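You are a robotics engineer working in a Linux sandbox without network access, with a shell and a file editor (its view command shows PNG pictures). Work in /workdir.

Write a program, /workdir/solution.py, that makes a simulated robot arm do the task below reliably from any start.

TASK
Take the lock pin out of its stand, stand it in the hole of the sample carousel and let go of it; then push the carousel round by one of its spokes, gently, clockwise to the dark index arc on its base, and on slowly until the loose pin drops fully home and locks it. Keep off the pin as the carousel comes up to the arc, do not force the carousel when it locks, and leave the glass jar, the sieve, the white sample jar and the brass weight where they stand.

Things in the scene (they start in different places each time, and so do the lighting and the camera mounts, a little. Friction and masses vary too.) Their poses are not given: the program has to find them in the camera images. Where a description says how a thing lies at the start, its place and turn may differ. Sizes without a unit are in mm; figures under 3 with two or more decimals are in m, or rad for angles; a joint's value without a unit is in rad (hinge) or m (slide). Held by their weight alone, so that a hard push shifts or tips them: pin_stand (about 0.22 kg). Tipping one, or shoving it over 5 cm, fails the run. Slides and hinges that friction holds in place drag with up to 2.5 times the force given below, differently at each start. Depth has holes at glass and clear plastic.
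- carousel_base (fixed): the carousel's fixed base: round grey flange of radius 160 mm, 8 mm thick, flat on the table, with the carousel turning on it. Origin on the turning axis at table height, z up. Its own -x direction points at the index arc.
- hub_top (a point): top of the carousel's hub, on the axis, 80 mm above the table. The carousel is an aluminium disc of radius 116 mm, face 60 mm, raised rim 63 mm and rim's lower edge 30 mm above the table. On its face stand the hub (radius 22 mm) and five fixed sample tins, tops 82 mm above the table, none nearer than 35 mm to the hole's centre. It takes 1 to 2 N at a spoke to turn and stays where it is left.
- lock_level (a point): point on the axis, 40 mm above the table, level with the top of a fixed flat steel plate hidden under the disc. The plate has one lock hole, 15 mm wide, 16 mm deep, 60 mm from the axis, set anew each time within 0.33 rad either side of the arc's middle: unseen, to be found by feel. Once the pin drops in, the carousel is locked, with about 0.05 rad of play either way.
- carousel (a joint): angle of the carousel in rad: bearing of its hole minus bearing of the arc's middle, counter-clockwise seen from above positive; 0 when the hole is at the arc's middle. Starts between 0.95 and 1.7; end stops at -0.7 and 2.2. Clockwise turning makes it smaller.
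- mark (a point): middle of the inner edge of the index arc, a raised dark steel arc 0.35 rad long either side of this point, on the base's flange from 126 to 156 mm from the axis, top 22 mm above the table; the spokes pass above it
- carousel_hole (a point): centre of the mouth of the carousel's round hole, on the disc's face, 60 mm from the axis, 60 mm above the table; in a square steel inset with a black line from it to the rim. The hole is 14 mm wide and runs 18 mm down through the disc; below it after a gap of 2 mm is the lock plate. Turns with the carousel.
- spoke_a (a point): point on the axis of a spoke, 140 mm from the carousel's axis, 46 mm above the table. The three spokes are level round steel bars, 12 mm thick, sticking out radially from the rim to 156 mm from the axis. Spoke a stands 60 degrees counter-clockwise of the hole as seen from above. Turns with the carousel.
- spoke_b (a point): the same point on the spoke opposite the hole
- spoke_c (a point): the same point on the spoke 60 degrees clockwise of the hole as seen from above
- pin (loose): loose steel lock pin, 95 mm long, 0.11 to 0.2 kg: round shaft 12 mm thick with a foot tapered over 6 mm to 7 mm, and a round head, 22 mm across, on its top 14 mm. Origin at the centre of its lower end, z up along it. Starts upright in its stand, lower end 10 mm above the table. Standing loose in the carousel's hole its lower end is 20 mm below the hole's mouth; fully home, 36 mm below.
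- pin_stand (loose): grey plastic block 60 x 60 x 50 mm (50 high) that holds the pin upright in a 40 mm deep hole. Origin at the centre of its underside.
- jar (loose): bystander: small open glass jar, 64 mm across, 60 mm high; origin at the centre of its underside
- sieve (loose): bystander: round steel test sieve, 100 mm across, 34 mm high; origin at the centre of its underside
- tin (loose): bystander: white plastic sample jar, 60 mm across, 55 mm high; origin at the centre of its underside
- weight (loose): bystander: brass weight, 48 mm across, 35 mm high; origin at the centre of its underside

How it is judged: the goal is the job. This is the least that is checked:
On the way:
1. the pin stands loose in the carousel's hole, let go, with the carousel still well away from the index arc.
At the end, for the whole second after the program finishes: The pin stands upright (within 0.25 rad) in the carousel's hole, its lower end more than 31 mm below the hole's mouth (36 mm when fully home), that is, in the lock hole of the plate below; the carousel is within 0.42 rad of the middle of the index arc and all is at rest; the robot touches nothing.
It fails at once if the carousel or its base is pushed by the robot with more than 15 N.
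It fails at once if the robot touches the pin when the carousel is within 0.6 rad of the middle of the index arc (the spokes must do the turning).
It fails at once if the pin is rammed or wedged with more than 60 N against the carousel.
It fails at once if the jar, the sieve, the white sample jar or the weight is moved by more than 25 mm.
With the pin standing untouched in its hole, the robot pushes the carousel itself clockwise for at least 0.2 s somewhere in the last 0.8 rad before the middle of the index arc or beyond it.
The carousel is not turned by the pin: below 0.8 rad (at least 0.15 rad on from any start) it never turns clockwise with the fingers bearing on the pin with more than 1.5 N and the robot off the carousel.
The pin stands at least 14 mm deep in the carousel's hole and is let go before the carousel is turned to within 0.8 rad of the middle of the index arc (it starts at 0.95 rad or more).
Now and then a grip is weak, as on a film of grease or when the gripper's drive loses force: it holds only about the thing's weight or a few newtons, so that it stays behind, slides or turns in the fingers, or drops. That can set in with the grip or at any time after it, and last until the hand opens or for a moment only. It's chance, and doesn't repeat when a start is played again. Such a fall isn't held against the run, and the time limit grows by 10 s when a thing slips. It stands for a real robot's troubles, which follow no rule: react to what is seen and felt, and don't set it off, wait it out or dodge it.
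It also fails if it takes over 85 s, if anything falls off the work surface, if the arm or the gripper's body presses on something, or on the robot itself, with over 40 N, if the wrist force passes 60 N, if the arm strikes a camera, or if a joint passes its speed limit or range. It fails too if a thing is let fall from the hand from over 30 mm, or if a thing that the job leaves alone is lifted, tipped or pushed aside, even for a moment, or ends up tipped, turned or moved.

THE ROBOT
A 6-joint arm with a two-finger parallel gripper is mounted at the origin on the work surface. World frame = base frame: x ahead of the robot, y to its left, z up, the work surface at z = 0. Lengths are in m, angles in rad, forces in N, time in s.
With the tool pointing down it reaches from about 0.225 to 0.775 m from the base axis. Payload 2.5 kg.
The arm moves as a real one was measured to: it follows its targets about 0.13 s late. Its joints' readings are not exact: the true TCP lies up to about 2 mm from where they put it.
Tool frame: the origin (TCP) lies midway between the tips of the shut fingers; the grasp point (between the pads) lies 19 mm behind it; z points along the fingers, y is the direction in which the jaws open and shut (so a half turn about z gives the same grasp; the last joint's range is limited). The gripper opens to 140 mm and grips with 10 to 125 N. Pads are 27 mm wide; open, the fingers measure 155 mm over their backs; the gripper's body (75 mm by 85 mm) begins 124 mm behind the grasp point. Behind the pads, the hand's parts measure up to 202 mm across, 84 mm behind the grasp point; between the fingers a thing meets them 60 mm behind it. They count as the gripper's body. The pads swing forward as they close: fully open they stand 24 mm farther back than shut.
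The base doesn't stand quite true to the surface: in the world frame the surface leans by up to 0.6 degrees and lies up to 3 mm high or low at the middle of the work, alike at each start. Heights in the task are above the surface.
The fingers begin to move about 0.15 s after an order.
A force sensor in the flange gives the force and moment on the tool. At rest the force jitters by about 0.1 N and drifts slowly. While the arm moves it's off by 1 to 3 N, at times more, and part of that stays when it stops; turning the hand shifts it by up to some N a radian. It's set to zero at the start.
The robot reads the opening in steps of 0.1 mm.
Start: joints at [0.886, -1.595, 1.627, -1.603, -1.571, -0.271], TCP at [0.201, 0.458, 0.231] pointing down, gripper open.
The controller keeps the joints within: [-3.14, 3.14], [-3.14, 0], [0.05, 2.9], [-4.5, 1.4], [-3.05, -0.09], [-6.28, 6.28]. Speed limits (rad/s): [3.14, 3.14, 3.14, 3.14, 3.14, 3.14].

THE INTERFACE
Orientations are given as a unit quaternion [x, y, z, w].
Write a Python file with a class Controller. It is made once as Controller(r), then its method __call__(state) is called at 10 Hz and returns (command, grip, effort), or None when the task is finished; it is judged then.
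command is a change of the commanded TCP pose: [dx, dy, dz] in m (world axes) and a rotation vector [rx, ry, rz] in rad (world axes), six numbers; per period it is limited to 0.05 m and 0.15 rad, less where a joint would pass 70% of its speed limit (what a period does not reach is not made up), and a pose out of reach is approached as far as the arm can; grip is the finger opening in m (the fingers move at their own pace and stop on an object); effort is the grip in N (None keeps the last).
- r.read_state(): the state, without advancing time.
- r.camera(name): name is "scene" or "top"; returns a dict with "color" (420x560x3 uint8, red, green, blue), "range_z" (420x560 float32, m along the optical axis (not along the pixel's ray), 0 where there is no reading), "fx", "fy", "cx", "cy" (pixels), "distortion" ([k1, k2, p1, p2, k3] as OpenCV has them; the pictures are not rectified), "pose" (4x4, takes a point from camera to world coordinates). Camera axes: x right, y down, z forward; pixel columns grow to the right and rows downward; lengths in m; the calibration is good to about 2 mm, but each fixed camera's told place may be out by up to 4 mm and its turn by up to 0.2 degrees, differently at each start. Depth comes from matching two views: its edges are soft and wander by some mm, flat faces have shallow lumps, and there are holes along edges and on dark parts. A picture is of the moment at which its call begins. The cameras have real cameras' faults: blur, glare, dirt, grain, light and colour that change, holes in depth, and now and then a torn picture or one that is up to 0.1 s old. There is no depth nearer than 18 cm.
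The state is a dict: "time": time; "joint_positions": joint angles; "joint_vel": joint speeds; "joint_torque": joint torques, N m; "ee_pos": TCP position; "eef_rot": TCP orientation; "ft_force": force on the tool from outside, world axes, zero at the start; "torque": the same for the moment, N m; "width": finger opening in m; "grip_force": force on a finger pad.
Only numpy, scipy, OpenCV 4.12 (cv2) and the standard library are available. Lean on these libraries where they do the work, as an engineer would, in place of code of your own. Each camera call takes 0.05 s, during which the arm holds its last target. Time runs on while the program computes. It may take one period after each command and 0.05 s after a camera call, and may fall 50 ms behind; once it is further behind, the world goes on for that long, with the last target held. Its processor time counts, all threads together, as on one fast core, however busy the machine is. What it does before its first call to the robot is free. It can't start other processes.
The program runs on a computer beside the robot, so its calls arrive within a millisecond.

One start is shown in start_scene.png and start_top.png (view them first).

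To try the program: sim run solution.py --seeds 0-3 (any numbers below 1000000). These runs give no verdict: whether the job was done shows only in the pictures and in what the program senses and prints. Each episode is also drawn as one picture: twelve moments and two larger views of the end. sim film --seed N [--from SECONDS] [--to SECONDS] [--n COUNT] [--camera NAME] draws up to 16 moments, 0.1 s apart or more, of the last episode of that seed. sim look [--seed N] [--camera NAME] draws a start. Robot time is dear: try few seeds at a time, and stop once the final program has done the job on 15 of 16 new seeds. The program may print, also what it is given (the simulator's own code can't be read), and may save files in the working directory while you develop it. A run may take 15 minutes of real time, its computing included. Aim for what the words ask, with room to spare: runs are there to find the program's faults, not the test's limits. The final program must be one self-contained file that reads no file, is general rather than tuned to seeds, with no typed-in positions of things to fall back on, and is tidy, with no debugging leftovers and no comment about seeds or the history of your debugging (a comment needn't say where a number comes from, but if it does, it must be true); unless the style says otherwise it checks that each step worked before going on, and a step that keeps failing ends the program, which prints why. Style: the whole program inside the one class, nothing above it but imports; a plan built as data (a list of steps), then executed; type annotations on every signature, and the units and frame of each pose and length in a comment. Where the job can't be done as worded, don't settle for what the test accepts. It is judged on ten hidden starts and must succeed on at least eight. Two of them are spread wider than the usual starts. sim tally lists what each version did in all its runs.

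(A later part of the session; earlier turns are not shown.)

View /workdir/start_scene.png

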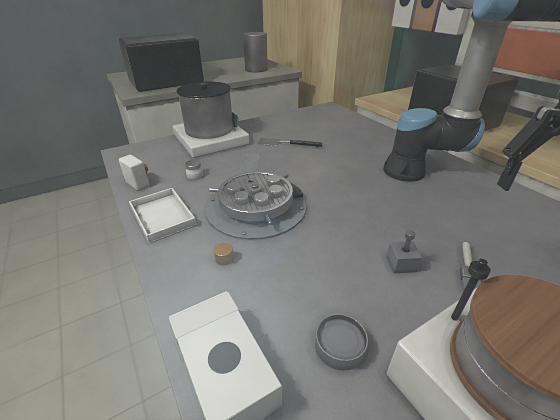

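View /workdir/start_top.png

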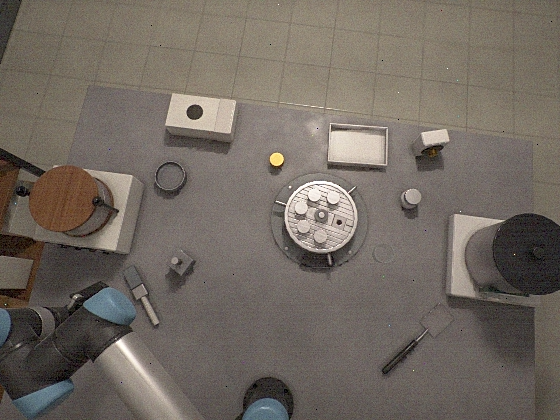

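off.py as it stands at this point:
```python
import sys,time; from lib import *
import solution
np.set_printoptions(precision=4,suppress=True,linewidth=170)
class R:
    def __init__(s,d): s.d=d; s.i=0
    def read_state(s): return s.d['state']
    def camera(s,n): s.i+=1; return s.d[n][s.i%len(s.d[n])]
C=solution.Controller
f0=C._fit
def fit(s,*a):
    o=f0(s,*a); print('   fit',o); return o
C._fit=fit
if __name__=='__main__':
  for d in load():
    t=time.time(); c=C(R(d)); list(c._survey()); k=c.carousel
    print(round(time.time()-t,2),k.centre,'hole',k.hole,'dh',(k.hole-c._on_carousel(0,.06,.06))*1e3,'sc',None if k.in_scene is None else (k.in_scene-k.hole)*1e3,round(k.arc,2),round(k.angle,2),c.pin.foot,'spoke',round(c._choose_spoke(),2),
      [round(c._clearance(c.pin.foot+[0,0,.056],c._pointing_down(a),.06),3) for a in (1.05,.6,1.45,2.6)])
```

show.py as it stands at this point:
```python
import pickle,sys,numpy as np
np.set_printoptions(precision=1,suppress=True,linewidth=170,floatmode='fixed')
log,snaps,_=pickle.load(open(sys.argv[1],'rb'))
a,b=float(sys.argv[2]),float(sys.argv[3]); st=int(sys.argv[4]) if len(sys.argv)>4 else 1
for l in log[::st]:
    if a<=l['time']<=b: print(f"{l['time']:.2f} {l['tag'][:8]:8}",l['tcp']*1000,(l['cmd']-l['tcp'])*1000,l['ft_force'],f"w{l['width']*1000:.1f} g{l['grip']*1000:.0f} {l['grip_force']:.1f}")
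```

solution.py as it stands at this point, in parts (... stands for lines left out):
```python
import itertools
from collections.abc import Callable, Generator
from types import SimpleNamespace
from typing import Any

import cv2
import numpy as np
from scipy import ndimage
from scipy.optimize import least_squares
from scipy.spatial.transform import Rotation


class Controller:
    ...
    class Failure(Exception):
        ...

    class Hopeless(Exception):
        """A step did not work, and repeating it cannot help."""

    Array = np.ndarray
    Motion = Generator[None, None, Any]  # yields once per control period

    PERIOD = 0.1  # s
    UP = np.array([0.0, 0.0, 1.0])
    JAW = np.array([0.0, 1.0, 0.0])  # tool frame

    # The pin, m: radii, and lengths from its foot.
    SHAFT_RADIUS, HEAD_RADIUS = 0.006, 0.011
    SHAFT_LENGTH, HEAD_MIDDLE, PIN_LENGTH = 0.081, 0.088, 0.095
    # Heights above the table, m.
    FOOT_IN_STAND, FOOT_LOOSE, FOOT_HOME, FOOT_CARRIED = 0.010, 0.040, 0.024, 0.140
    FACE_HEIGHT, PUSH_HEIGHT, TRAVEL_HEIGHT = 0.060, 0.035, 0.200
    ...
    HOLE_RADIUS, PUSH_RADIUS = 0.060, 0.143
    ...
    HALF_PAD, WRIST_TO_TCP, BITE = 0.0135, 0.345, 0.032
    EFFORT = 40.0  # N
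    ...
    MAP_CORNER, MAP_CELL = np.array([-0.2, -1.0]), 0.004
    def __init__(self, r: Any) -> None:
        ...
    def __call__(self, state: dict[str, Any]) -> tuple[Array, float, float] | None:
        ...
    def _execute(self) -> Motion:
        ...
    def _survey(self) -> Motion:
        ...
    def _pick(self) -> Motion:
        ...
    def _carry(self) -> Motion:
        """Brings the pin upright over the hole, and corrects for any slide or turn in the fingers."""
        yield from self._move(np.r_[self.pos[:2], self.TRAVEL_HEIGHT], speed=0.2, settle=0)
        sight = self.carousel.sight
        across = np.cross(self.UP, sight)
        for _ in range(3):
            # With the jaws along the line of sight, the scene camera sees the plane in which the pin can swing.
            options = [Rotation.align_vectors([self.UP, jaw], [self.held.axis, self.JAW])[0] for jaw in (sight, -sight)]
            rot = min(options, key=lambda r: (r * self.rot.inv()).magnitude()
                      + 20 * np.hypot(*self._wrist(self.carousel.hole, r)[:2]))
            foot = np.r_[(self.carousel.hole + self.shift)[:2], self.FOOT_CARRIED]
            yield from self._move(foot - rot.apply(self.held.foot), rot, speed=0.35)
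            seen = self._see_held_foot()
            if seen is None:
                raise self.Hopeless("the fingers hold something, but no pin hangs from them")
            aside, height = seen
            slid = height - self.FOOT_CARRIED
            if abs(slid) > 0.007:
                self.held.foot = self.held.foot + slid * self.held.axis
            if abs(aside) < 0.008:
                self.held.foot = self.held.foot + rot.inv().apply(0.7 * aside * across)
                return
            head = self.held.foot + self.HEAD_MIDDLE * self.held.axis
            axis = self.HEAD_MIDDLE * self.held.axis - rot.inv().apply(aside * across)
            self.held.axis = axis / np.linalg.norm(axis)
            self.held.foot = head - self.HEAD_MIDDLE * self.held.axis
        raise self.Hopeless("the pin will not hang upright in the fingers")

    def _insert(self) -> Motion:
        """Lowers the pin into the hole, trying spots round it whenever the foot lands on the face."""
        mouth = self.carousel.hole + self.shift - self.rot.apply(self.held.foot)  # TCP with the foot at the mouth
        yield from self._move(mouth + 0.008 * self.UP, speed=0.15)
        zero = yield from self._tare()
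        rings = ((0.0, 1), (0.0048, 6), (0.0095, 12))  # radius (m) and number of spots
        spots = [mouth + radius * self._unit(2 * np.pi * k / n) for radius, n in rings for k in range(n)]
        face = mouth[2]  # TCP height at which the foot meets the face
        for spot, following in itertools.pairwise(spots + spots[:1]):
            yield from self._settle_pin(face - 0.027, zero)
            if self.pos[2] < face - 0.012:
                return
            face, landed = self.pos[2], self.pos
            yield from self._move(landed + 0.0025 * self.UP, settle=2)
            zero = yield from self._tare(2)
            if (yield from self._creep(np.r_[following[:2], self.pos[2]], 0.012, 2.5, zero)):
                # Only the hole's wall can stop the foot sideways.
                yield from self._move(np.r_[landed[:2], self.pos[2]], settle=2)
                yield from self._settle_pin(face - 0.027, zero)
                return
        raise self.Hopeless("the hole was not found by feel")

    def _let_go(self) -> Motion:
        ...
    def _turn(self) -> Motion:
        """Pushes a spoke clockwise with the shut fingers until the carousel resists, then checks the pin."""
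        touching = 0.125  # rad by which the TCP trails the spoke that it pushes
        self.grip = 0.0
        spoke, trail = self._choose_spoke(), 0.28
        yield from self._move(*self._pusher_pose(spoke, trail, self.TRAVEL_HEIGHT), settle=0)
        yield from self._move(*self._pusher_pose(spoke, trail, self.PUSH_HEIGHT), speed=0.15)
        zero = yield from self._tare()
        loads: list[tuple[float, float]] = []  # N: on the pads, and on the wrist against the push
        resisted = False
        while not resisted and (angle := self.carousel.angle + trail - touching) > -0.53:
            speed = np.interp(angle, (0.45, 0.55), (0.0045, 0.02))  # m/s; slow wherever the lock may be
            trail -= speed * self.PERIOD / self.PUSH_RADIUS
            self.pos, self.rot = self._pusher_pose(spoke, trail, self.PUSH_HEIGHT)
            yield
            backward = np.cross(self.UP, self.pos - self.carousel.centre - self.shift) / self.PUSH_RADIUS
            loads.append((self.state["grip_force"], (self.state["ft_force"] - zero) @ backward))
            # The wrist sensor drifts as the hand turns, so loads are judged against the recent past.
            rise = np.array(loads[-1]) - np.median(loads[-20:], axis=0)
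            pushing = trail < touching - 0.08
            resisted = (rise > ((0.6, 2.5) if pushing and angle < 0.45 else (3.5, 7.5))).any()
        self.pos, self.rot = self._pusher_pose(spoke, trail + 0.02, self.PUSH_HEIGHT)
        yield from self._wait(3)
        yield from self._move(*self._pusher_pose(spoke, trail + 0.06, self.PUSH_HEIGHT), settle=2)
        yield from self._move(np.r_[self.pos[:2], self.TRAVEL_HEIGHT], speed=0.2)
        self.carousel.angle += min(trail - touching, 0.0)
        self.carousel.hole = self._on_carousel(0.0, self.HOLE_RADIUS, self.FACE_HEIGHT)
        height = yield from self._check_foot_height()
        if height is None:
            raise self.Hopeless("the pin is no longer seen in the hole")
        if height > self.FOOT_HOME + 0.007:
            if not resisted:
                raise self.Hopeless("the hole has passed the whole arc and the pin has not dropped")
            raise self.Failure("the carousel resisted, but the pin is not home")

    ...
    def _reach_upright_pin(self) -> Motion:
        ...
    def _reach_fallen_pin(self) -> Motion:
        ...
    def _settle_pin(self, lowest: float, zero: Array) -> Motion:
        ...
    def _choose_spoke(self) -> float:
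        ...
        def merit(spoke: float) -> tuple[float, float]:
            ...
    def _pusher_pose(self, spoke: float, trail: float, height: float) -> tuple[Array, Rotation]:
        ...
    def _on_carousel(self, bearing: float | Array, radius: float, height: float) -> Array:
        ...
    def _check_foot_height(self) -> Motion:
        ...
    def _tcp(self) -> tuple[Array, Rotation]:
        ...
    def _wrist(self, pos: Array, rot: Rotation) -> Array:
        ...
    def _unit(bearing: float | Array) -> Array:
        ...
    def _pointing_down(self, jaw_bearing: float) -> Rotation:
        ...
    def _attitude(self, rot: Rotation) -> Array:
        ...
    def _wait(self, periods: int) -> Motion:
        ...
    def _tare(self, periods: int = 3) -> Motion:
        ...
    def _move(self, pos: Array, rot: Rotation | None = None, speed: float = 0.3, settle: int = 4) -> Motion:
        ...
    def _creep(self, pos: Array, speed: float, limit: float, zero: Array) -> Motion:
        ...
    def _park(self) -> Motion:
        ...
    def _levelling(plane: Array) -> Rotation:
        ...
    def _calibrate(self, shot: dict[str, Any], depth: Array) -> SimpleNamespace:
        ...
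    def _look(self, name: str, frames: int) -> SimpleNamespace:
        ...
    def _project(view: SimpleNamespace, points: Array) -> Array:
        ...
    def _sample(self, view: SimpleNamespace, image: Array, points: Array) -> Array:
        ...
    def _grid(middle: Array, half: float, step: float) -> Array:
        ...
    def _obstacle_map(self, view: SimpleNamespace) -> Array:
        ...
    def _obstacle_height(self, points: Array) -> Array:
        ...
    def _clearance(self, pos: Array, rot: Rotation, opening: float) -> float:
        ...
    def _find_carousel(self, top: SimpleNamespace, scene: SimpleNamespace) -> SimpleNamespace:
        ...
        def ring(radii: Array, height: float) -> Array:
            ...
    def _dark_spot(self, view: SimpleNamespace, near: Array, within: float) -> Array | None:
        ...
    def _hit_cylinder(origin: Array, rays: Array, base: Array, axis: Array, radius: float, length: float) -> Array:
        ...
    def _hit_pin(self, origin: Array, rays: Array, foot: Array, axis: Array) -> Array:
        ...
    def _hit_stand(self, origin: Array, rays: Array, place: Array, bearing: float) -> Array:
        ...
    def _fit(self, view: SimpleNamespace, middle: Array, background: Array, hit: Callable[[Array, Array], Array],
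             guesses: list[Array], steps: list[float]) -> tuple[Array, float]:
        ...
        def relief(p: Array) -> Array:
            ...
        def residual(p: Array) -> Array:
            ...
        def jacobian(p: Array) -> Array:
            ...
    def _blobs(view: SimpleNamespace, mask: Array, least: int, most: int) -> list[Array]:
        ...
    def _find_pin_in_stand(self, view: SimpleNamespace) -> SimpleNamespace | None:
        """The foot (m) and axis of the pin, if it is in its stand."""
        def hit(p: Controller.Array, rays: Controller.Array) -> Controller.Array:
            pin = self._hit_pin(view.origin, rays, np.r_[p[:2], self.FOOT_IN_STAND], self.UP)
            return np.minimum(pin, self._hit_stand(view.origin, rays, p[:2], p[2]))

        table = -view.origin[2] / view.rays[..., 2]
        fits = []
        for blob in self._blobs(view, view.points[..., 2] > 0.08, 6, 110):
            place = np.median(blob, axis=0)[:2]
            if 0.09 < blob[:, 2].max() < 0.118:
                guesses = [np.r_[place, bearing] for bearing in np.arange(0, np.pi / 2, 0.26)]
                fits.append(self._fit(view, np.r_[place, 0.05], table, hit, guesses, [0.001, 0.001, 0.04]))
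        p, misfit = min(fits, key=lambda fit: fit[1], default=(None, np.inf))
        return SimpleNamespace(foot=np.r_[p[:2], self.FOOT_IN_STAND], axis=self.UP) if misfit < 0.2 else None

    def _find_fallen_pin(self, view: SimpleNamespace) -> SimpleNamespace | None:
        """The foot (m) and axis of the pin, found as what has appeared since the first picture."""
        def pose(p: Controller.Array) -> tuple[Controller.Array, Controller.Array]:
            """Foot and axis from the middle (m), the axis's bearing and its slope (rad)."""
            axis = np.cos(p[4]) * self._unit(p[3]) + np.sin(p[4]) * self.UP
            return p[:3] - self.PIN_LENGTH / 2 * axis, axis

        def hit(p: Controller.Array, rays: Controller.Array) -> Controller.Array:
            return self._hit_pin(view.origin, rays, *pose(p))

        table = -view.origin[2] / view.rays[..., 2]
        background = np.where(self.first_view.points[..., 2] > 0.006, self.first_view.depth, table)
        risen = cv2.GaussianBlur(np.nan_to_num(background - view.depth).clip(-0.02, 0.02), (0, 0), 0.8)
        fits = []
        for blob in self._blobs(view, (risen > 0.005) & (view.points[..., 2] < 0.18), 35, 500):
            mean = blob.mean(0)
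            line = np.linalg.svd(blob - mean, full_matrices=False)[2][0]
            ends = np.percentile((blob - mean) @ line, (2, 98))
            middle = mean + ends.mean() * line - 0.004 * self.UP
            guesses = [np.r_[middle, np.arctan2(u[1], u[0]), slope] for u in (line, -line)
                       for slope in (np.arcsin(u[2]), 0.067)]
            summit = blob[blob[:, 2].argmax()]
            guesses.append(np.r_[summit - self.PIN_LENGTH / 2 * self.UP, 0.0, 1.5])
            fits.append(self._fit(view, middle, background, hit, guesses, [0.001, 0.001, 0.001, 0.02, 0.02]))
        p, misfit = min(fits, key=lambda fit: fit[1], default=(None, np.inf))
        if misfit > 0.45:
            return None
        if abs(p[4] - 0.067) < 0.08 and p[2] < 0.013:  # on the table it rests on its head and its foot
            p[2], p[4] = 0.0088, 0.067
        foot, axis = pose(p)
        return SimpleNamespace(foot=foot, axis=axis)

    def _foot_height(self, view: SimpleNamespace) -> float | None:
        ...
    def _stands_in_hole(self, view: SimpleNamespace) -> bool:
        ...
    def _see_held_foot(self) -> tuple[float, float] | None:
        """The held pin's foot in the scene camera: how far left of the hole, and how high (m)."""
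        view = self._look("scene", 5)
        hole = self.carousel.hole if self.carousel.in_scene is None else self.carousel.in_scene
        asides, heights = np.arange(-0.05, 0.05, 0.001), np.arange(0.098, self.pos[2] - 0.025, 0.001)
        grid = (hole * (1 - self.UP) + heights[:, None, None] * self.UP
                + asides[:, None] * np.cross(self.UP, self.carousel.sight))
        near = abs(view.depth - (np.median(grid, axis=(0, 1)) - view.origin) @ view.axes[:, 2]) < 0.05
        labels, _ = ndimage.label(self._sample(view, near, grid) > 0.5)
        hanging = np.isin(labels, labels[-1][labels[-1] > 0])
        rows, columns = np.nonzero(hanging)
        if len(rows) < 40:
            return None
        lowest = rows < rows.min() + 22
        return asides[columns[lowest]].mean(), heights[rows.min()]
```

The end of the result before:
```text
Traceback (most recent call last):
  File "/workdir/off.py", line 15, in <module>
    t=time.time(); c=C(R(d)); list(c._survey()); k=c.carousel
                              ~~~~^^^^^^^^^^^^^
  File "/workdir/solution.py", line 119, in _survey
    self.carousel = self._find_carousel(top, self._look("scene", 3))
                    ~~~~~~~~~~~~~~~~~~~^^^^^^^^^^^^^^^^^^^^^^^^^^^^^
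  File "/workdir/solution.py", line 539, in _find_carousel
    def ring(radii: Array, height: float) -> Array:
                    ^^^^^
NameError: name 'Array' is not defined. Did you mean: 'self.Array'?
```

```bash
cd /workdir; sed -i 's/Controller\.Array/NDArray/g; /^    Array = np.ndarray$/d; s/\bArray\b/NDArray/g; s/^import numpy as np$/import numpy as np\nfrom numpy.typing import NDArray/' solution.py; python3 off.py
```

```text
   fit (array([0.4285, 0.363 , 0.2959]), np.float64(0.09277842205037598))
0.51 [ 0.6002 -0.0674  0.    ] hole [ 0.5627 -0.1121  0.06  ] dh [1.5 1.  0. ] sc [4.5 3.5 0. ] 2.68 1.33 [0.4285 0.363  0.01  ] spoke 1.05 [0.004, 0.012, 0.012, 0.014]
   fit (array([ 0.5441, -0.2935,  1.3254]), np.float64(0.07547941448137088))
0.53 [0.5618 0.0039 0.    ] hole [ 0.5769 -0.0528  0.06  ] dh [0.5 1.5 0. ] sc [ 6.5 -4.   0. ] 3.6 1.36 [ 0.5441 -0.2935  0.01  ] spoke 1.05 [0.016, 0.016, 0.016, 0.016]
   fit (array([0.5948, 0.3566, 0.2081]), np.float64(0.07007436230076351))
0.56 [0.5581 0.0222 0.    ] hole [ 0.5148 -0.0183  0.06  ] dh [0.5 0.5 0. ] sc [-1.   4.5  0. ] 2.73 1.16 [0.5948 0.3566 0.01  ] spoke 1.05 [0.016, 0.016, 0.016, 0.017]
   fit (array([0.5724, 0.3831, 0.0557]), np.float64(0.0907201862366576))
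0.48 [ 0.5746 -0.1053  0.    ] hole [ 0.5766 -0.1648  0.06  ] dh [1.  0.5 0. ] sc [4.5 8.  0. ] 3.22 1.51 [0.5724 0.3831 0.01  ] spoke 1.05 [0.016, 0.016, 0.016, 0.013]
   fit (array([ 0.4205, -0.2683,  0.1225]), np.float64(0.07829949297677705))
0.43 [0.5567 0.1144 0.    ] hole [0.5337 0.0592 0.06  ] dh [-0.5  0.5  0. ] sc [7.5 4.5 0. ] 2.7 1.63 [ 0.4205 -0.2683  0.01  ] spoke 1.05 [0.013, 0.013, 0.013, 0.013]
   fit (array([ 0.5657, -0.3386,  0.2445]), np.float64(0.08361952505892495))
0.42 [0.5894 0.039  0.    ] hole [ 0.5461 -0.0031  0.06  ] dh [-0.5  0.   0. ] sc [8.5 4.5 0. ] 2.92 0.99 [ 0.5657 -0.3386  0.01  ] spoke 1.05 [0.015, 0.016, 0.016, 0.014]
   fit (array([ 0.4231, -0.2669,  0.8455]), np.float64(0.07020613676050735))
0.46 [0.5839 0.0686 0.    ] hole [0.5699 0.0104 0.06  ] dh [0.5 0.  0. ] sc [4. 2. 0.] 3.03 1.44 [ 0.4231 -0.2669  0.01  ] spoke 1.05 [0.014, 0.016, 0.012, 0.015]
   fit (array([0.6435, 0.1585, 1.1958]), np.float64(0.6690320314288389))
   fit (array([ 0.4906, -0.2616,  0.0044]), np.float64(0.06746498646120756))
0.48 [0.5802 0.1349 0.    ] hole [0.5642 0.0786 0.06  ] dh [1.5 1.  0. ] sc [-4.   5.5  0. ] 2.87 1.54 [ 0.4906 -0.2616  0.01  ] spoke 1.05 [0.015, 0.016, 0.017, 0.014]
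```

```bash
cd /workdir; cat > harness_tail.py <<'E'

import pickle, os, json
_Base = Controller
np.set_printoptions(precision=4, suppress=True)
class Controller(_Base):
    def __init__(self, r):
        self.log, self.snaps, self.tag = [], [], ''
        self.cfg = json.load(open('/workdir/cfg.json'))
        self.name = f"/workdir/data/run{len([f for f in os.listdir('/workdir/data') if f.startswith('run')])}.pkl"
        print(self.name)
        self.fired = None; self.t0 = None
        super().__init__(r)
        for step in self.plan:
            step['do'] = self.wrap(step['name'], step['do'])
    def wrap(self, name, f):
        def g():
            self.tag = name; t = self.state['time']
            yield from f()
            extra = {'survey': lambda: f"angle {self.carousel.angle:.2f} c {self.carousel.centre[:2]} pin {self.pin} seated {self.seated}", 'pick': lambda: f"shift {self.shift*1e3} {self.held}",
                     'insert': lambda: f"foot-hole {(self.pos+self.rot.apply(self.held.foot)-self.carousel.hole-self.shift)*1e3} pecks {self.pecks}", 'turn': lambda: f"angle {self.carousel.angle:.3f} spoke {self.carousel.spoke:.2f}"}.get(name, lambda: '')()
            if extra: print(f"[{t:.1f}-{self.state['time']:.1f}] {name} {extra}")
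        return g
    pecks = 0
    def _settle_pin(self, *a):
        self.pecks += 1
        return super()._settle_pin(*a)
    def _look(self, *a):
        v = super()._look(*a); self.snaps.append((self.tag, a[0], self.state, v.depth.astype('f4'), v.gray.astype('u1'))); return v
    def _see_held_foot(self):
        o = super()._see_held_foot(); print('  held', None if o is None else np.array(o)*1e3); return o
    def _foot_height(self, v):
        o = super()._foot_height(v)
        if o is not None: print(f'  foot height {o*1e3:.1f} cam z {v.origin[2]:.1f}')
        return o
    def _fit(self, *a):
        o = super()._fit(*a)
        if len(o[0]) > 3: print('  fit', o)
        return o
    def _insert(self):
        if 'miss' in self.cfg: self.held.foot = self.held.foot + self.rot.inv().apply(self.cfg['miss'])
        return super()._insert()
    def __call__(self, state):
        try:
            out = super().__call__(state)
        except Exception:
            import traceback; print(traceback.format_exc()); out = None
        d = self.cfg.get('drop')
        if d and out is not None:
            if self.tag == d[0] and self.t0 is None: self.t0 = state['time']
            if self.t0 is not None and d[1] <= state['time'] - self.t0 < d[1] + 0.25: out = (out[0], 0.03, out[2])
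        self.log.append(dict(state, tag=self.tag, cmd=self.pos.copy(), tcp=self._tcp()[0], grip=self.grip))
        if out is None or len(self.log) % 200 == 0:
            pickle.dump((self.log, self.snaps if out is None else [], (self.cameras, self.carousel)), open(self.name, 'wb'))
        return out
E
cat > go.sh <<'E'
#!/bin/bash
cd /workdir; echo "${2:-{\}}" > cfg.json; cat solution.py harness_tail.py > dev.py; sim run dev.py --seeds $1
E
chmod +x go.sh; ./go.sh 1-3
```

```text
seed 1: ran (54.63 s, 0.13 s of it while the program computed)
  peaks (forces smoothed over 0.04 s; joint_speed as a share of its limit): {'wrist_N': 5.32, 'joint_speed': 0.54}
  printed:
    /workdir/data/run0.pkl
    [0.5-0.5] survey angle 1.37 c [0.5619 0.0037] pin namespace(foot=array([ 0.5441, -0.2943,  0.01  ]), axis=array([0., 0., 1.])) seated False
    [0.5-9.2] pick shift [0. 0. 0.] namespace(foot=array([0.   , 0.   , 0.056]), axis=array([-0., -0., -1.]), width=0.020263999999999997)
      held [  1.6455 146.    ]
    [11.9-19.5] insert foot-hole [  0.6811  -0.1505 -20.4907] pecks 1
      foot height 40.0 cam z 1.2
      foot height 21.2 cam z 1.2
    [22.1-53.1] turn angle -0.102 spoke 1.05
    53.1 s: the pin is home and the carousel is locked.
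seed 2: ran (61.51 s, 0.11 s of it while the program computed)
  peaks (forces smoothed over 0.04 s; joint_speed as a share of its limit): {'wrist_N': 5.6, 'joint_speed': 0.58}
  printed:
    /workdir/data/run0.pkl
    [0.5-0.5] survey angle 1.15 c [0.5586 0.0226] pin namespace(foot=array([0.5949, 0.3567, 0.01  ]), axis=array([0., 0., 1.])) seated False
    [0.5-7.6] pick shift [0. 0. 0.] namespace(foot=array([0.   , 0.   , 0.056]), axis=array([-0., -0., -1.]), width=0.020114999999999997)
      held [  0.1934 143.    ]
    [10.8-19.2] insert foot-hole [ -0.1652  -1.5803 -20.1383] pecks 1
      foot height 36.5 cam z 1.2
      foot height 20.9 cam z 1.2
    [21.8-60.0] turn angle -0.377 spoke 1.05
    60.0 s: the pin is home and the carousel is locked.
seed 3: ran (61.62 s, 0.12 s of it while the program computed)
  peaks (forces smoothed over 0.04 s; joint_speed as a share of its limit): {'wrist_N': 5.16, 'joint_speed': 0.54}
  printed:
    /workdir/data/run0.pkl
    [0.5-0.5] survey angle 1.52 c [ 0.5745 -0.1056] pin namespace(foot=array([0.5733, 0.3841, 0.01  ]), axis=array([0., 0., 1.])) seated False
    [0.5-7.8] pick shift [0. 0. 0.] namespace(foot=array([ 0.   , -0.   ,  0.056]), axis=array([-0.,  0., -1.]), width=0.020114999999999997)
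      held [  1.2911 145.    ]
    [11.7-19.5] insert foot-hole [  0.5923  -0.724  -21.1345] pecks 1
      foot height 40.7 cam z 1.2
      foot height 23.0 cam z 1.2
    [22.1-60.1] turn angle -0.288 spoke 1.05
    60.1 s: the pin is home and the carousel is locked.
seed 1 drawn, picture: /workdir/pics/film_12_1.png
seed 2 drawn, picture: /workdir/pics/film_12_2.png
seed 3 drawn, picture: /workdir/pics/film_12_3.png
3 run
```

```bash
cd /workdir; ls data; python3 show.py data/run0.pkl 4 8; python3 show.py data/run0.pkl 13 20 2; python3 show.py data/run0.pkl 24 56 10;  python3 show.py data/run0.pkl 55.5 58.5
```

View /workdir/pics/film_12_3.png

```text
g0_863.pkl
g1_1475.pkl
g2_2071.pkl
g3_2667.pkl
g4_3263.pkl
g5_3860.pkl
g6_4456.pkl
g7_5052.pkl
last.pkl
r0.pkl
run0.pkl
4.06 pick     [594.9 356.7  66.0] [ 0.0  0.0 -0.0] [-0.1  1.4  0.5] w50.1 g46 0.0
4.16 pick     [594.9 356.7  66.0] [ 0.0 -0.0 -0.0] [-0.5  1.5  0.8] w46.0 g46 0.0
4.26 pick     [594.9 356.7  66.0] [-0.0  0.0 -0.0] [-0.2  1.1  0.6] w46.0 g46 0.0
4.36 pick     [594.9 356.7  66.0] [ 0.0 -0.0 -0.0] [-0.2  1.3  0.6] w46.0 g46 0.0
4.46 pick     [594.9 356.7  66.0] [-0.0 -0.0 -0.0] [-0.5  1.3  0.8] w46.0 g45 0.0
4.56 pick     [594.9 356.7  66.0] [-0.0 -0.0 -0.0] [-0.3  1.3  0.7] w46.0 g44 0.0
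4.66 pick     [594.9 356.7  66.0] [ 0.0 -0.0  0.0] [-0.2  1.5  0.7] w45.0 g43 0.0
4.76 pick     [594.9 356.7  66.0] [-0.0 -0.0 -0.0] [-0.2  1.2  0.5] w44.1 g42 0.0
4.86 pick     [594.9 356.7  66.0] [-0.0 -0.0 -0.0] [0.2 1.4 0.5] w43.1 g41 0.0
4.96 pick     [594.9 356.7  66.0] [ 0.0 -0.0 -0.0] [-0.3  1.5  0.3] w42.0 g40 0.0
5.06 pick     [594.9 356.7  66.0] [-0.0 -0.0 -0.0] [-0.2  1.7  0.6] w41.0 g39 0.0
5.16 pick     [594.9 356.7  66.0] [-0.0 -0.0 -0.0] [-0.6  1.6  0.8] w40.1 g38 0.0
5.26 pick     [594.9 356.7  66.0] [ 0.0 -0.0 -0.0] [-0.1  1.5  0.5] w39.0 g37 0.0
5.36 pick     [594.9 356.6  66.0] [-0.0  0.0 -0.0] [-0.1  1.3  0.7] w38.0 g36 0.0
5.46 pick     [594.9 356.6  66.0] [-0.0  0.0 -0.0] [0.1 1.6 0.5] w37.1 g35 0.0
5.56 pick     [594.9 356.7  66.0] [-0.0 -0.0 -0.0] [-0.2  1.5  0.9] w36.1 g34 0.0
5.66 pick     [594.9 356.7  66.0] [-0.0 -0.0  0.0] [-0.0  1.4  0.8] w35.0 g33 0.0
5.76 pick     [594.9 356.7  66.0] [-0.0 -0.0 -0.0] [-0.1  1.7  0.8] w34.0 g32 0.0
5.86 pick     [594.9 356.7  66.0] [ 0.0 -0.0 -0.0] [-0.3  1.3  0.8] w33.1 g31 0.0
5.96 pick     [594.9 356.7  66.0] [0.0 0.0 0.0] [-0.2  1.5  0.7] w32.0 g30 0.0
6.06 pick     [594.9 356.7  66.0] [ 0.0 -0.0 -0.0] [-0.2  1.0  0.8] w31.0 g29 0.0
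6.16 pick     [594.9 356.7  66.0] [ 0.0 -0.0  0.0] [-0.3  1.6  0.7] w30.1 g28 0.0
6.26 pick     [594.9 356.7  66.0] [-0.0 -0.0 -0.0] [0.1 1.3 0.9] w29.1 g27 0.0
6.36 pick     [594.9 356.7  66.0] [-0.0  0.0 -0.0] [-0.3  1.2  0.5] w28.0 g26 0.0
6.46 pick     [594.9 356.7  66.0] [ 0.0 -0.0 -0.0] [-0.4  1.3  0.7] w27.0 g25 0.0
6.56 pick     [594.9 356.7  66.0] [-0.0 -0.0 -0.0] [-0.1  1.4  0.6] w26.1 g24 0.0
6.66 pick     [594.9 356.7  66.0] [-0.0  0.0 -0.0] [-0.2  1.3  0.9] w25.0 g23 0.0
6.76 pick     [594.9 356.7  66.0] [-0.0  0.0  0.0] [-0.0  1.4  0.5] w24.0 g22 0.0
6.86 pick     [594.9 356.7  66.0] [-0.0  0.0 -0.0] [-0.1  1.6  0.8] w23.1 g21 0.0
6.96 pick     [594.9 356.7  66.0] [-0.0 -0.0 -0.0] [-0.1  1.9  0.8] w22.1 g0 1.1
7.06 pick     [595.0 356.7  66.1] [-0.1 -0.1 -0.1] [0.3 2.0 0.9] w21.3 g0 9.7
7.16 pick     [595.0 356.8  66.2] [-0.1 -0.1 -0.2] [-0.3  2.1  1.5] w20.1 g0 38.9
7.26 pick     [595.0 356.8  66.2] [-0.1 -0.1 -0.2] [0.0 2.1 1.6] w20.1 g0 38.9
7.36 pick     [595.0 356.8  66.2] [-0.1 -0.1 -0.2] [-0.0  2.3  1.7] w20.1 g0 38.9
7.46 pick     [595.0 356.8  66.2] [-0.1 -0.1 -0.2] [0.0 2.6 1.8] w20.1 g0 38.9
7.56 carry    [595.0 356.8  66.2] [-0.1 -0.1  3.0] [-0.1  2.2  1.8] w20.1 g0 38.9
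7.66 carry    [594.8 356.7  66.5] [ 0.1 -0.0 11.2] [ 0.1  1.6 -1.8] w20.0 g0 38.9
7.76 carry    [594.6 356.5  69.3] [ 0.3  0.1 21.1] [-1.2  1.4 -3.0] w20.0 g0 38.9
7.86 carry    [594.6 356.5  76.9] [ 0.3  0.1 29.3] [-1.6  0.8 -2.5] w20.0 g0 38.9
7.96 carry    [594.7 356.6  88.8] [ 0.2  0.0 35.1] [-1.0  1.3 -2.0] w20.0 g0 38.9
13.11 insert   [514.9 -17.7 121.3] [ 0.1 -0.0 -1.0] [ 0.1  1.1 -1.4] w20.0 g0 38.9
13.31 insert   [514.9 -17.7 120.3] [ 0.1 -0.0 -1.0] [-0.5  1.5 -1.6] w20.0 g0 38.9
13.51 insert   [514.9 -17.7 119.2] [ 0.1 -0.0 -1.0] [-0.6  1.5 -1.2] w20.0 g0 38.9
13.71 insert   [514.9 -17.7 118.1] [ 0.1 -0.0 -1.0] [-0.6  1.4 -1.6] w20.0 g0 38.9
13.91 insert   [514.9 -17.7 117.0] [ 0.1 -0.0 -1.0] [-0.2  1.4 -1.8] w20.0 g0 38.9
14.11 insert   [514.9 -17.7 115.9] [ 0.1 -0.0 -1.0] [ 0.4  1.6 -1.8] w20.0 g0 38.9
14.31 insert   [515.0 -17.7 114.9] [ 0.1 -0.0 -1.1] [ 0.3  1.5 -1.8] w20.0 g0 38.9
14.51 insert   [515.0 -17.8 113.8] [ 0.1  0.0 -1.0] [-0.1  1.0 -1.2] w20.0 g0 39.0
14.71 insert   [515.0 -17.8 112.9] [ 0.0  0.1 -0.9] [ 0.2  1.1 -0.6] w20.0 g0 39.0
14.91 insert   [515.1 -17.9 112.0] [-0.0  0.1 -0.8] [-0.5  0.4  0.1] w20.0 g0 39.0
15.11 insert   [515.1 -18.1 111.3] [-0.1  0.2 -0.7] [-1.0  0.5  0.4] w20.0 g0 39.0
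15.31 insert   [515.0 -18.2 110.7] [-0.1  0.1 -0.7] [-0.5  0.1  0.9] w20.0 g0 39.0
15.51 insert   [515.0 -18.3 110.2] [-0.1  0.1 -0.5] [-0.8  0.5  1.4] w20.0 g0 39.1
15.71 insert   [515.0 -18.5 109.8] [-0.1  0.1 -0.5] [-0.3  0.1  1.7] w20.0 g0 39.1
15.91 insert   [515.0 -18.6 109.4] [-0.1  0.2 -0.7] [-0.2  0.8  0.2] w20.0 g0 39.0
16.11 insert   [514.8 -18.7 108.8] [-0.1  0.1 -0.7] [-1.0  0.0  0.2] w20.0 g0 38.9
16.31 insert   [514.8 -18.8 108.1] [ 0.0  0.1 -0.8] [-0.2  0.4 -0.1] w20.0 g0 38.9
16.51 insert   [514.8 -18.9 107.3] [ 0.0  0.1 -0.9] [ 0.2  0.3 -0.5] w20.0 g0 38.9
16.71 insert   [514.8 -19.0 106.5] [ 0.0  0.1 -0.9] [-0.1  0.5 -0.8] w20.0 g0 39.0
16.91 insert   [514.8 -19.0 105.6] [ 0.1 -0.0 -0.9] [ 0.1  0.1 -0.4] w20.0 g0 39.0
17.11 insert   [514.8 -19.2 104.7] [ 0.0  0.1 -1.0] [-0.2  0.6 -1.3] w20.0 g0 38.9
17.31 insert   [514.8 -19.2 103.7] [ 0.0  0.1 -1.0] [-0.1  0.7 -1.2] w20.0 g0 38.9
17.51 insert   [514.8 -19.2 102.6] [ 0.1  0.1 -1.1] [ 0.1  0.5 -1.6] w20.0 g0 38.9
17.71 insert   [514.8 -19.2 101.6] [ 0.1 -0.1 -1.0] [ 0.2  0.0 -1.5] w20.0 g0 38.9
17.91 insert   [514.9 -19.3 100.5] [ 0.1  0.0 -1.0] [-0.4  0.7 -0.9] w20.0 g0 38.9
18.11 insert   [514.9 -19.4  99.5] [ 0.0  0.1 -1.0] [-0.1  1.1 -1.1] w20.0 g0 38.9
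18.31 insert   [514.9 -19.4  98.6] [ 0.0  0.1 -0.9] [ 0.3  1.4 -0.6] w20.0 g0 38.9
18.51 insert   [514.9 -19.4  97.7] [ 0.0  0.1 -1.0] [ 0.0  1.4 -1.4] w20.0 g0 38.9
18.71 insert   [514.9 -19.4  96.7] [ 0.0  0.1 -1.0] [ 0.0  1.3 -0.9] w20.0 g0 38.9
18.91 insert   [515.0 -19.4  95.9] [-0.1  0.1 -0.6] [-0.3  1.0  2.3] w20.0 g0 39.1
19.11 insert   [515.2 -19.6  95.8] [-0.3  0.2  0.1] [-0.6  1.1  5.4] w20.0 g0 39.4
19.31 let go   [515.0 -19.4  95.9] [-0.1  0.1 -0.1] [-0.3  1.4  1.1] w20.0 g44 39.2
19.51 let go   [514.9 -19.3  95.9] [-0.0 -0.0 -0.0] [-0.3  2.0  0.2] w44.0 g44 0.0
19.71 let go   [514.9 -19.3  95.9] [-0.0 -0.0  4.5] [-0.4  1.6  0.2] w44.0 g44 0.0
19.91 let go   [514.7 -19.3 101.0] [ 0.2 -0.1 27.8] [-1.1  1.6 -1.9] w44.0 g44 0.0
24.56 turn     [ 628.0 -102.4   35.0] [-1.8 -1.0 -0.0] [0.5 1.4 0.7] w0.0 g0 0.0
25.56 turn     [ 612.0 -110.0   35.0] [-4.0 -1.6 -0.0] [0.3 0.3 0.8] w0.0 g0 0.0
26.56 turn     [ 593.3 -116.1   35.1] [-4.4 -1.1 -0.1] [ 2.4  0.6 -1.2] w-0.0 g0 1.2
27.56 turn     [ 573.6 -119.4   35.0] [-4.5 -0.6 -0.0] [ 2.4  0.6 -1.5] w-0.0 g0 1.2
28.56 turn     [ 553.6 -120.1   35.0] [-4.6  0.0 -0.0] [ 3.5  1.2 -0.9] w-0.0 g0 1.2
29.56 turn     [ 533.8 -118.0   35.1] [-4.5  0.7 -0.1] [ 3.1  1.2 -0.2] w-0.0 g0 1.1
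30.56 turn     [ 516.1 -113.8   35.1] [-2.6  0.6 -0.1] [ 3.1 -0.0 -1.3] w-0.0 g0 1.1
31.56 turn     [ 509.1 -111.4   35.1] [-1.2  0.3 -0.1] [ 3.0  0.4 -1.2] w-0.0 g0 1.1
32.56 turn     [ 504.9 -109.8   35.1] [-1.2  0.3 -0.1] [ 2.6 -0.1 -1.1] w-0.0 g0 1.1
33.56 turn     [ 500.8 -108.0   35.1] [-1.2  0.4 -0.1] [ 2.9  0.1 -1.1] w-0.0 g0 1.1
34.56 turn     [ 496.7 -106.1   35.1] [-1.2  0.4 -0.1] [ 3.0 -0.1 -1.2] w-0.0 g0 1.1
35.56 turn     [ 492.7 -104.1   35.1] [-1.2  0.4 -0.1] [ 2.8 -0.6 -1.2] w-0.0 g0 1.1
36.56 turn     [ 488.7 -102.0   35.1] [-1.2  0.5 -0.1] [ 2.5 -0.0 -1.1] w-0.0 g0 1.1
37.56 turn     [484.8 -99.7  35.1] [-1.2  0.5 -0.1] [ 2.8 -0.1 -0.6] w-0.0 g0 1.1
38.56 turn     [481.0 -97.4  35.1] [-1.2  0.6 -0.1] [ 2.9 -0.1 -0.8] w-0.0 g0 1.1
39.56 turn     [477.3 -94.9  35.1] [-1.1  0.6 -0.1] [ 2.9 -1.0 -1.5] w-0.0 g0 1.1
40.56 turn     [473.6 -92.3  35.1] [-1.1  0.6 -0.1] [ 2.6 -1.2 -1.0] w-0.0 g0 1.1
41.56 turn     [470.1 -89.5  35.1] [-1.1  0.7 -0.1] [ 3.0 -1.6 -1.1] w-0.0 g0 1.1
42.56 turn     [466.6 -86.7  35.2] [-1.1  0.7 -0.2] [ 3.1 -1.1 -0.2] w-0.0 g0 1.1
43.56 turn     [463.2 -83.7  35.1] [-1.0  0.7 -0.1] [ 2.5 -1.4 -0.4] w-0.0 g0 1.1
44.56 turn     [459.9 -80.7  35.2] [-1.0  0.8 -0.2] [ 1.9 -1.8 -1.2] w-0.0 g0 1.1
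45.56 turn     [456.7 -77.5  35.2] [-1.0  0.8 -0.2] [ 2.7 -1.7 -0.6] w-0.0 g0 1.1
46.56 turn     [453.6 -74.3  35.2] [-1.0  0.8 -0.2] [ 2.5 -1.7 -1.5] w-0.0 g0 1.1
47.56 turn     [450.6 -70.9  35.2] [-1.0  0.9 -0.2] [ 2.4 -2.0 -0.6] w-0.0 g0 1.1
48.56 turn     [447.7 -67.5  35.2] [-0.9  0.9 -0.2] [ 2.6 -1.9 -0.5] w-0.0 g0 1.1
49.56 turn     [444.9 -64.0  35.2] [-0.9  0.9 -0.2] [ 2.7 -1.7 -0.8] w-0.0 g0 1.1
50.56 turn     [442.3 -60.4  35.2] [-0.9  1.0 -0.2] [ 2.0 -2.0 -0.7] w-0.0 g0 1.1
51.56 turn     [439.7 -56.6  35.2] [-0.8  1.0 -0.2] [ 2.4 -1.8 -0.6] w-0.0 g0 1.0
52.56 turn     [437.2 -52.8  35.1] [-0.7  1.0 -0.1] [ 1.4 -1.4 -0.2] w-0.0 g0 0.7
53.56 turn     [434.9 -48.9  35.1] [-0.7  1.0 -0.1] [ 1.2 -1.6 -1.1] w-0.0 g0 0.7
54.56 turn     [432.7 -45.0  35.1] [-0.7  1.0 -0.1] [ 0.8 -1.9 -0.2] w-0.0 g0 0.7
55.56 turn     [430.6 -41.1  35.1] [-0.6  1.0 -0.1] [ 0.2 -2.2 -0.1] w-0.0 g0 0.7
55.56 turn     [430.6 -41.1  35.1] [-0.6  1.0 -0.1] [ 0.2 -2.2 -0.1] w-0.0 g0 0.7
55.66 turn     [430.4 -40.7  35.1] [-0.6  1.0 -0.1] [-0.0 -2.0 -0.4] w-0.0 g0 0.7
55.76 turn     [430.2 -40.2  35.1] [-0.6  1.0 -0.1] [ 0.2 -2.0  0.0] w-0.0 g0 0.7
55.86 turn     [430.0 -39.8  35.1] [-0.5  1.0 -0.1] [ 0.3 -2.2  1.0] w-0.0 g0 0.7
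55.96 turn     [429.8 -39.4  35.1] [-0.6  1.0 -0.1] [-0.2 -1.8  0.3] w-0.0 g0 0.7
56.06 turn     [429.6 -39.0  35.1] [-0.6  1.0 -0.1] [-0.3 -2.4 -0.2] w-0.0 g0 0.7
56.16 turn     [429.4 -38.6  35.1] [-0.5  1.0 -0.1] [ 0.3 -1.9 -0.1] w-0.0 g0 0.7
56.26 turn     [429.2 -38.2  35.1] [-0.5  1.0 -0.1] [ 0.6 -1.7 -0.1] w-0.0 g0 0.6
56.36 turn     [429.0 -37.8  35.1] [-0.5  1.0 -0.1] [ 0.5 -2.2 -0.3] w-0.0 g0 0.6
56.46 turn     [428.8 -37.4  35.1] [-0.5  1.0 -0.1] [ 0.3 -1.5 -0.7] w-0.0 g0 0.6
56.56 turn     [428.6 -37.0  35.1] [-0.5  1.0 -0.1] [ 0.0 -1.6 -0.2] w-0.0 g0 0.6
56.66 turn     [428.4 -36.6  35.1] [-0.5  1.0 -0.1] [ 0.3 -1.6 -0.4] w-0.0 g0 0.6
56.76 turn     [428.3 -36.2  35.1] [-0.5  1.0 -0.1] [ 0.1 -2.3 -0.2] w-0.0 g0 0.6
56.86 turn     [428.1 -35.8  35.1] [-0.5  1.0 -0.1] [ 0.7 -2.2 -0.7] w-0.0 g0 0.7
56.96 turn     [427.9 -35.3  35.1] [-0.5  1.0 -0.1] [ 0.7 -2.7 -0.4] w-0.0 g0 0.7
57.06 turn     [427.7 -34.9  35.1] [-0.5  1.1 -0.1] [ 0.5 -2.5 -0.4] w-0.0 g0 0.7
57.16 turn     [427.5 -34.5  35.1] [-0.5  1.1 -0.1] [ 0.4 -2.3 -0.7] w-0.0 g0 0.8
57.26 turn     [427.4 -34.1  35.1] [-0.5  1.1 -0.1] [ 0.4 -2.8 -0.3] w-0.0 g0 0.8
57.36 turn     [427.2 -33.7  35.1] [-0.5  1.1 -0.1] [ 1.0 -3.2 -0.4] w-0.0 g0 0.9
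57.46 turn     [427.0 -33.4  35.1] [-0.6  1.1 -0.1] [ 1.0 -2.7 -0.4] w-0.0 g0 1.1
57.56 turn     [426.9 -33.0  35.1] [ 0.7 -1.8 -0.1] [ 0.9 -3.3 -0.6] w-0.0 g0 1.4
57.66 turn     [426.9 -33.1  35.1] [ 0.7 -1.7 -0.1] [ 0.4 -2.2 -0.6] w-0.0 g0 0.7
57.76 turn     [427.3 -34.2  35.0] [ 0.3 -0.6 -0.0] [-0.8 -0.9  0.5] w-0.0 g0 0.0
57.86 turn     [427.6 -34.7  35.0] [ 1.3 -2.7 -0.0] [-0.8 -0.5  0.5] w-0.0 g0 0.0
57.96 turn     [427.8 -35.2  35.0] [ 2.2 -4.8  0.0] [-1.1 -0.5  0.3] w-0.0 g0 0.0
58.06 turn     [428.7 -37.2  35.0] [ 1.3 -2.9 -0.0] [-0.8 -0.2 -0.6] w-0.0 g0 0.0
58.16 turn     [429.6 -39.2  35.0] [ 0.4 -0.8 -0.0] [-0.4 -0.6 -0.3] w-0.0 g0 0.0
58.26 turn     [429.9 -39.9  35.0] [ 0.1 -0.2  2.8] [-0.8 -0.5 -0.3] w-0.0 g0 0.0
58.36 turn     [429.9 -40.0  35.4] [ 0.1 -0.1 10.1] [-0.8 -0.4 -0.4] w-0.0 g0 0.0
58.46 turn     [429.8 -40.0  38.3] [ 0.2 -0.1 19.1] [-0.4 -1.3 -0.5] w-0.0 g0 0.0
```

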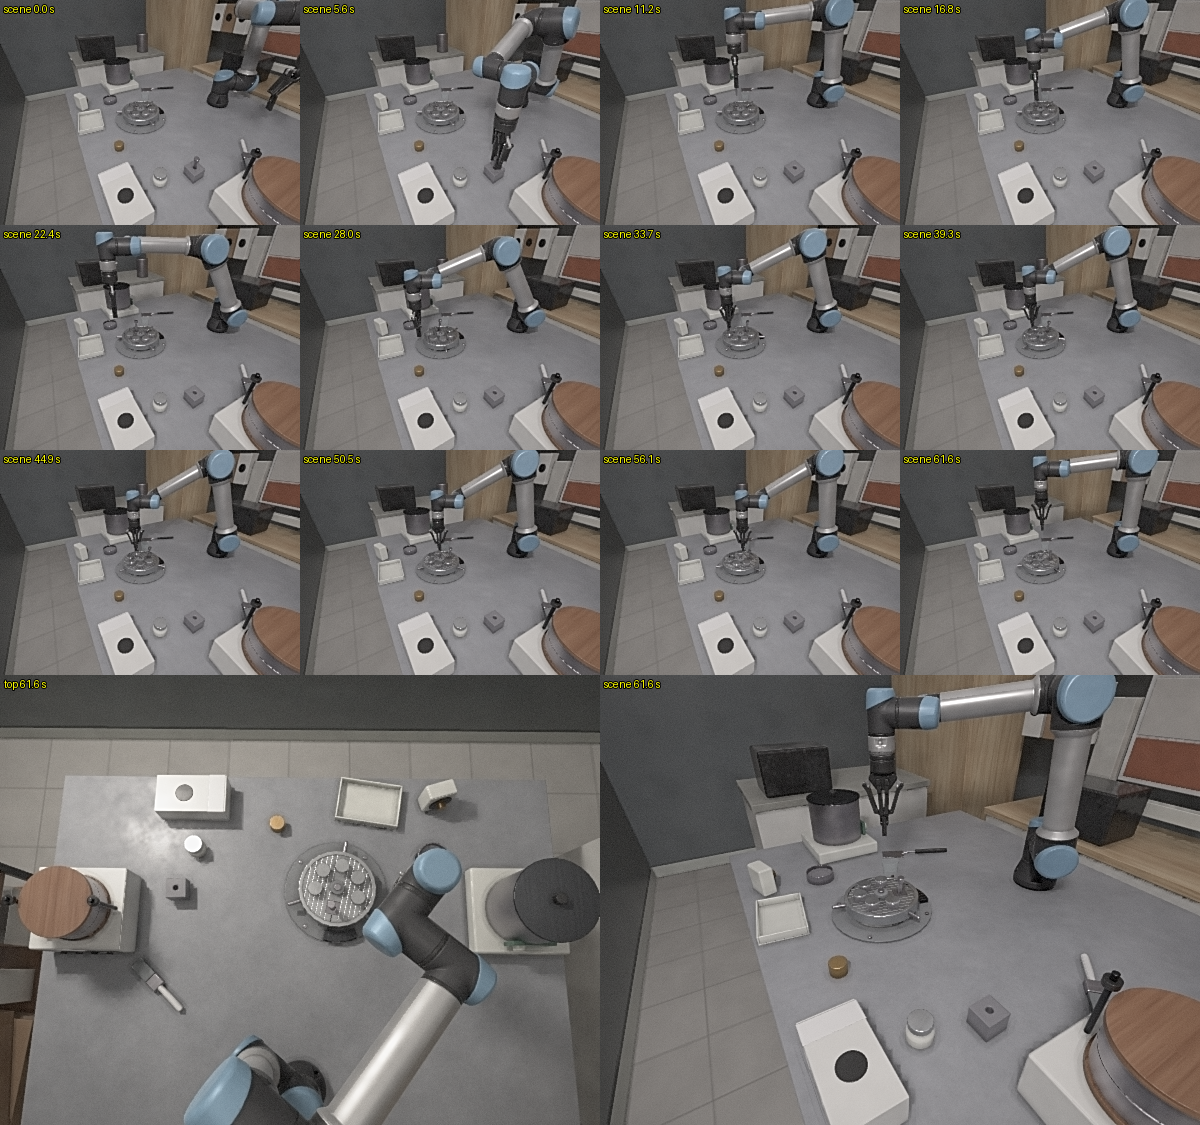

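```bash
cd /workdir; python3 - <<'E'
s=open('solution.py').read()
s=s.replace("""            speed = np.interp(angle, (0.45, 0.55), (0.0045, 0.02))  # m/s; slow wherever the lock may be
""","""            # Slow wherever the lock may be; a little less so if recoveries have used up the time.
            needed = (angle + 0.42) * self.PUSH_RADIUS / max(self.DEADLINE - self.state["time"], self.PERIOD)
            speed = np.interp(angle, (0.45, 0.55), (np.clip(needed, 0.006, 0.013), 0.022))  # m/s
""")
s=s.replace("""    PERIOD = 0.1  # s
""","""    PERIOD = 0.1  # s
    DEADLINE = 78.0  # s, by which the carousel should be locked
""")
s=s.replace("""            slid = height - self.FOOT_CARRIED
            if abs(slid) > 0.007:""","""            slid = height - self.FOOT_CARRIED
            if abs(slid) > 0.005:""")
s=s.replace("return asides[columns[lowest]].mean(), heights[rows.min()]","return asides[columns[lowest]].mean(), heights[rows.min()] - 0.004  # the tapered end is too thin to show")
s=s.replace("for spot, following in itertools.pairwise(spots + spots[:1]):","for following in spots[1:] + spots[:1]:")
open('solution.py','w').write(s)
h=open('harness_tail.py').read()
h=h.replace("""run{len([f for f in os.listdir('/workdir/data') if f.startswith('run')])}.pkl""","""run{int.from_bytes(os.urandom(2))}.pkl""")
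h=h.replace("""    def _insert(self):""","""    def _pick(self):
        if 'off' in self.cfg and not self.fired:
            self.fired = 1; e = self.cfg['off'] * self.carousel.sight; self.pin.foot = self.pin.foot + e; self.carousel.hole = self.carousel.hole + e; self.carousel.centre = self.carousel.centre + e
        return super()._pick()
    def _insert(self):""")
open('harness_tail.py','w').write(h)
E
./go.sh 4-4 '{"off":0.006,"miss":[0.004,0.005,0]}'; ./go.sh 5-5 '{"drop":["carry",1.6]}'
```

```text
seed 4: ran (60.63 s, 0.07 s of it while the program computed)
  peaks (forces smoothed over 0.04 s; joint_speed as a share of its limit): {'wrist_N': 5.82, 'joint_speed': 0.62}
  printed:
    /workdir/data/run21914.pkl
    [0.5-0.5] survey angle 1.63 c [0.5569 0.114 ] pin namespace(foot=array([ 0.4207, -0.2682,  0.01  ]), axis=array([0., 0., 1.])) seated False
    [0.5-8.7] pick shift [2.9511 4.0968 0.    ] namespace(foot=array([0.   , 0.   , 0.056]), axis=array([-0., -0., -1.]), width=0.020114999999999997)
      held [  1.8972 135.    ]
    [11.7-24.5] insert foot-hole [  4.3964   5.6126 -19.4565] pecks 3
      foot height 37.6 cam z 1.2
      foot height 21.2 cam z 0.6
    [27.1-58.8] turn angle -0.283 spoke 1.05
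    58.8 s: the pin is home and the carousel is locked.
seed 4 drawn, picture: /workdir/pics/film_13_4.png
1 run
seed 5: ran (75.92 s, 0.42 s of it while the program computed)
  peaks (forces smoothed over 0.04 s; joint_speed as a share of its limit): {'wrist_N': 4.37, 'joint_speed': 0.69}
  printed:
    /workdir/data/run64628.pkl
    [0.5-0.5] survey angle 0.99 c [0.5895 0.0391] pin namespace(foot=array([ 0.5653, -0.3379,  0.01  ]), axis=array([0., 0., 1.])) seated False
    [0.5-9.3] pick shift [0. 0. 0.] namespace(foot=array([-0.   , -0.   ,  0.056]), axis=array([ 0.,  0., -1.]), width=0.020114999999999997)
    11.5 s: step 'carry' failed: the pin slipped out of the fingers
      fit (array([ 0.6564,  0.1443,  0.026 , -0.1088, -0.6713]), np.float64(0.2952969266266938))
      fit (array([ 0.5237, -0.1286,  0.0128,  1.9287,  0.1443]), np.float64(0.1872543594998729))
      fit (array([0.3982, 0.5252, 0.0699, 0.0053, 1.4679]), np.float64(0.6390320268496883))
      fit (array([ 0.401 ,  0.6147,  0.1067,  1.7264, -0.0516]), np.float64(0.6887298999578374))
    [11.5-15.0] survey angle 0.99 c [0.5895 0.0389] pin namespace(foot=array([ 0.5403, -0.173 ,  0.0056]), axis=array([-0.3495,  0.9345,  0.0669])) seated False
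    [15.0-26.8] pick shift [0. 0. 0.] namespace(foot=array([-0.033 , -0.    ,  0.0234]), axis=array([ 0.8156,  0.    , -0.5786]), width=0.00894)
      held [  0.3309 136.    ]
    [31.6-39.3] insert foot-hole [  0.023    0.0555 -19.7604] pecks 1
      foot height 37.4 cam z 1.2
      foot height 22.0 cam z 1.2
    [44.3-74.4] turn angle -0.388 spoke 1.05
    74.4 s: the pin is home and the carousel is locked.
seed 5 drawn, picture: /workdir/pics/film_14_5.png
1 run
```

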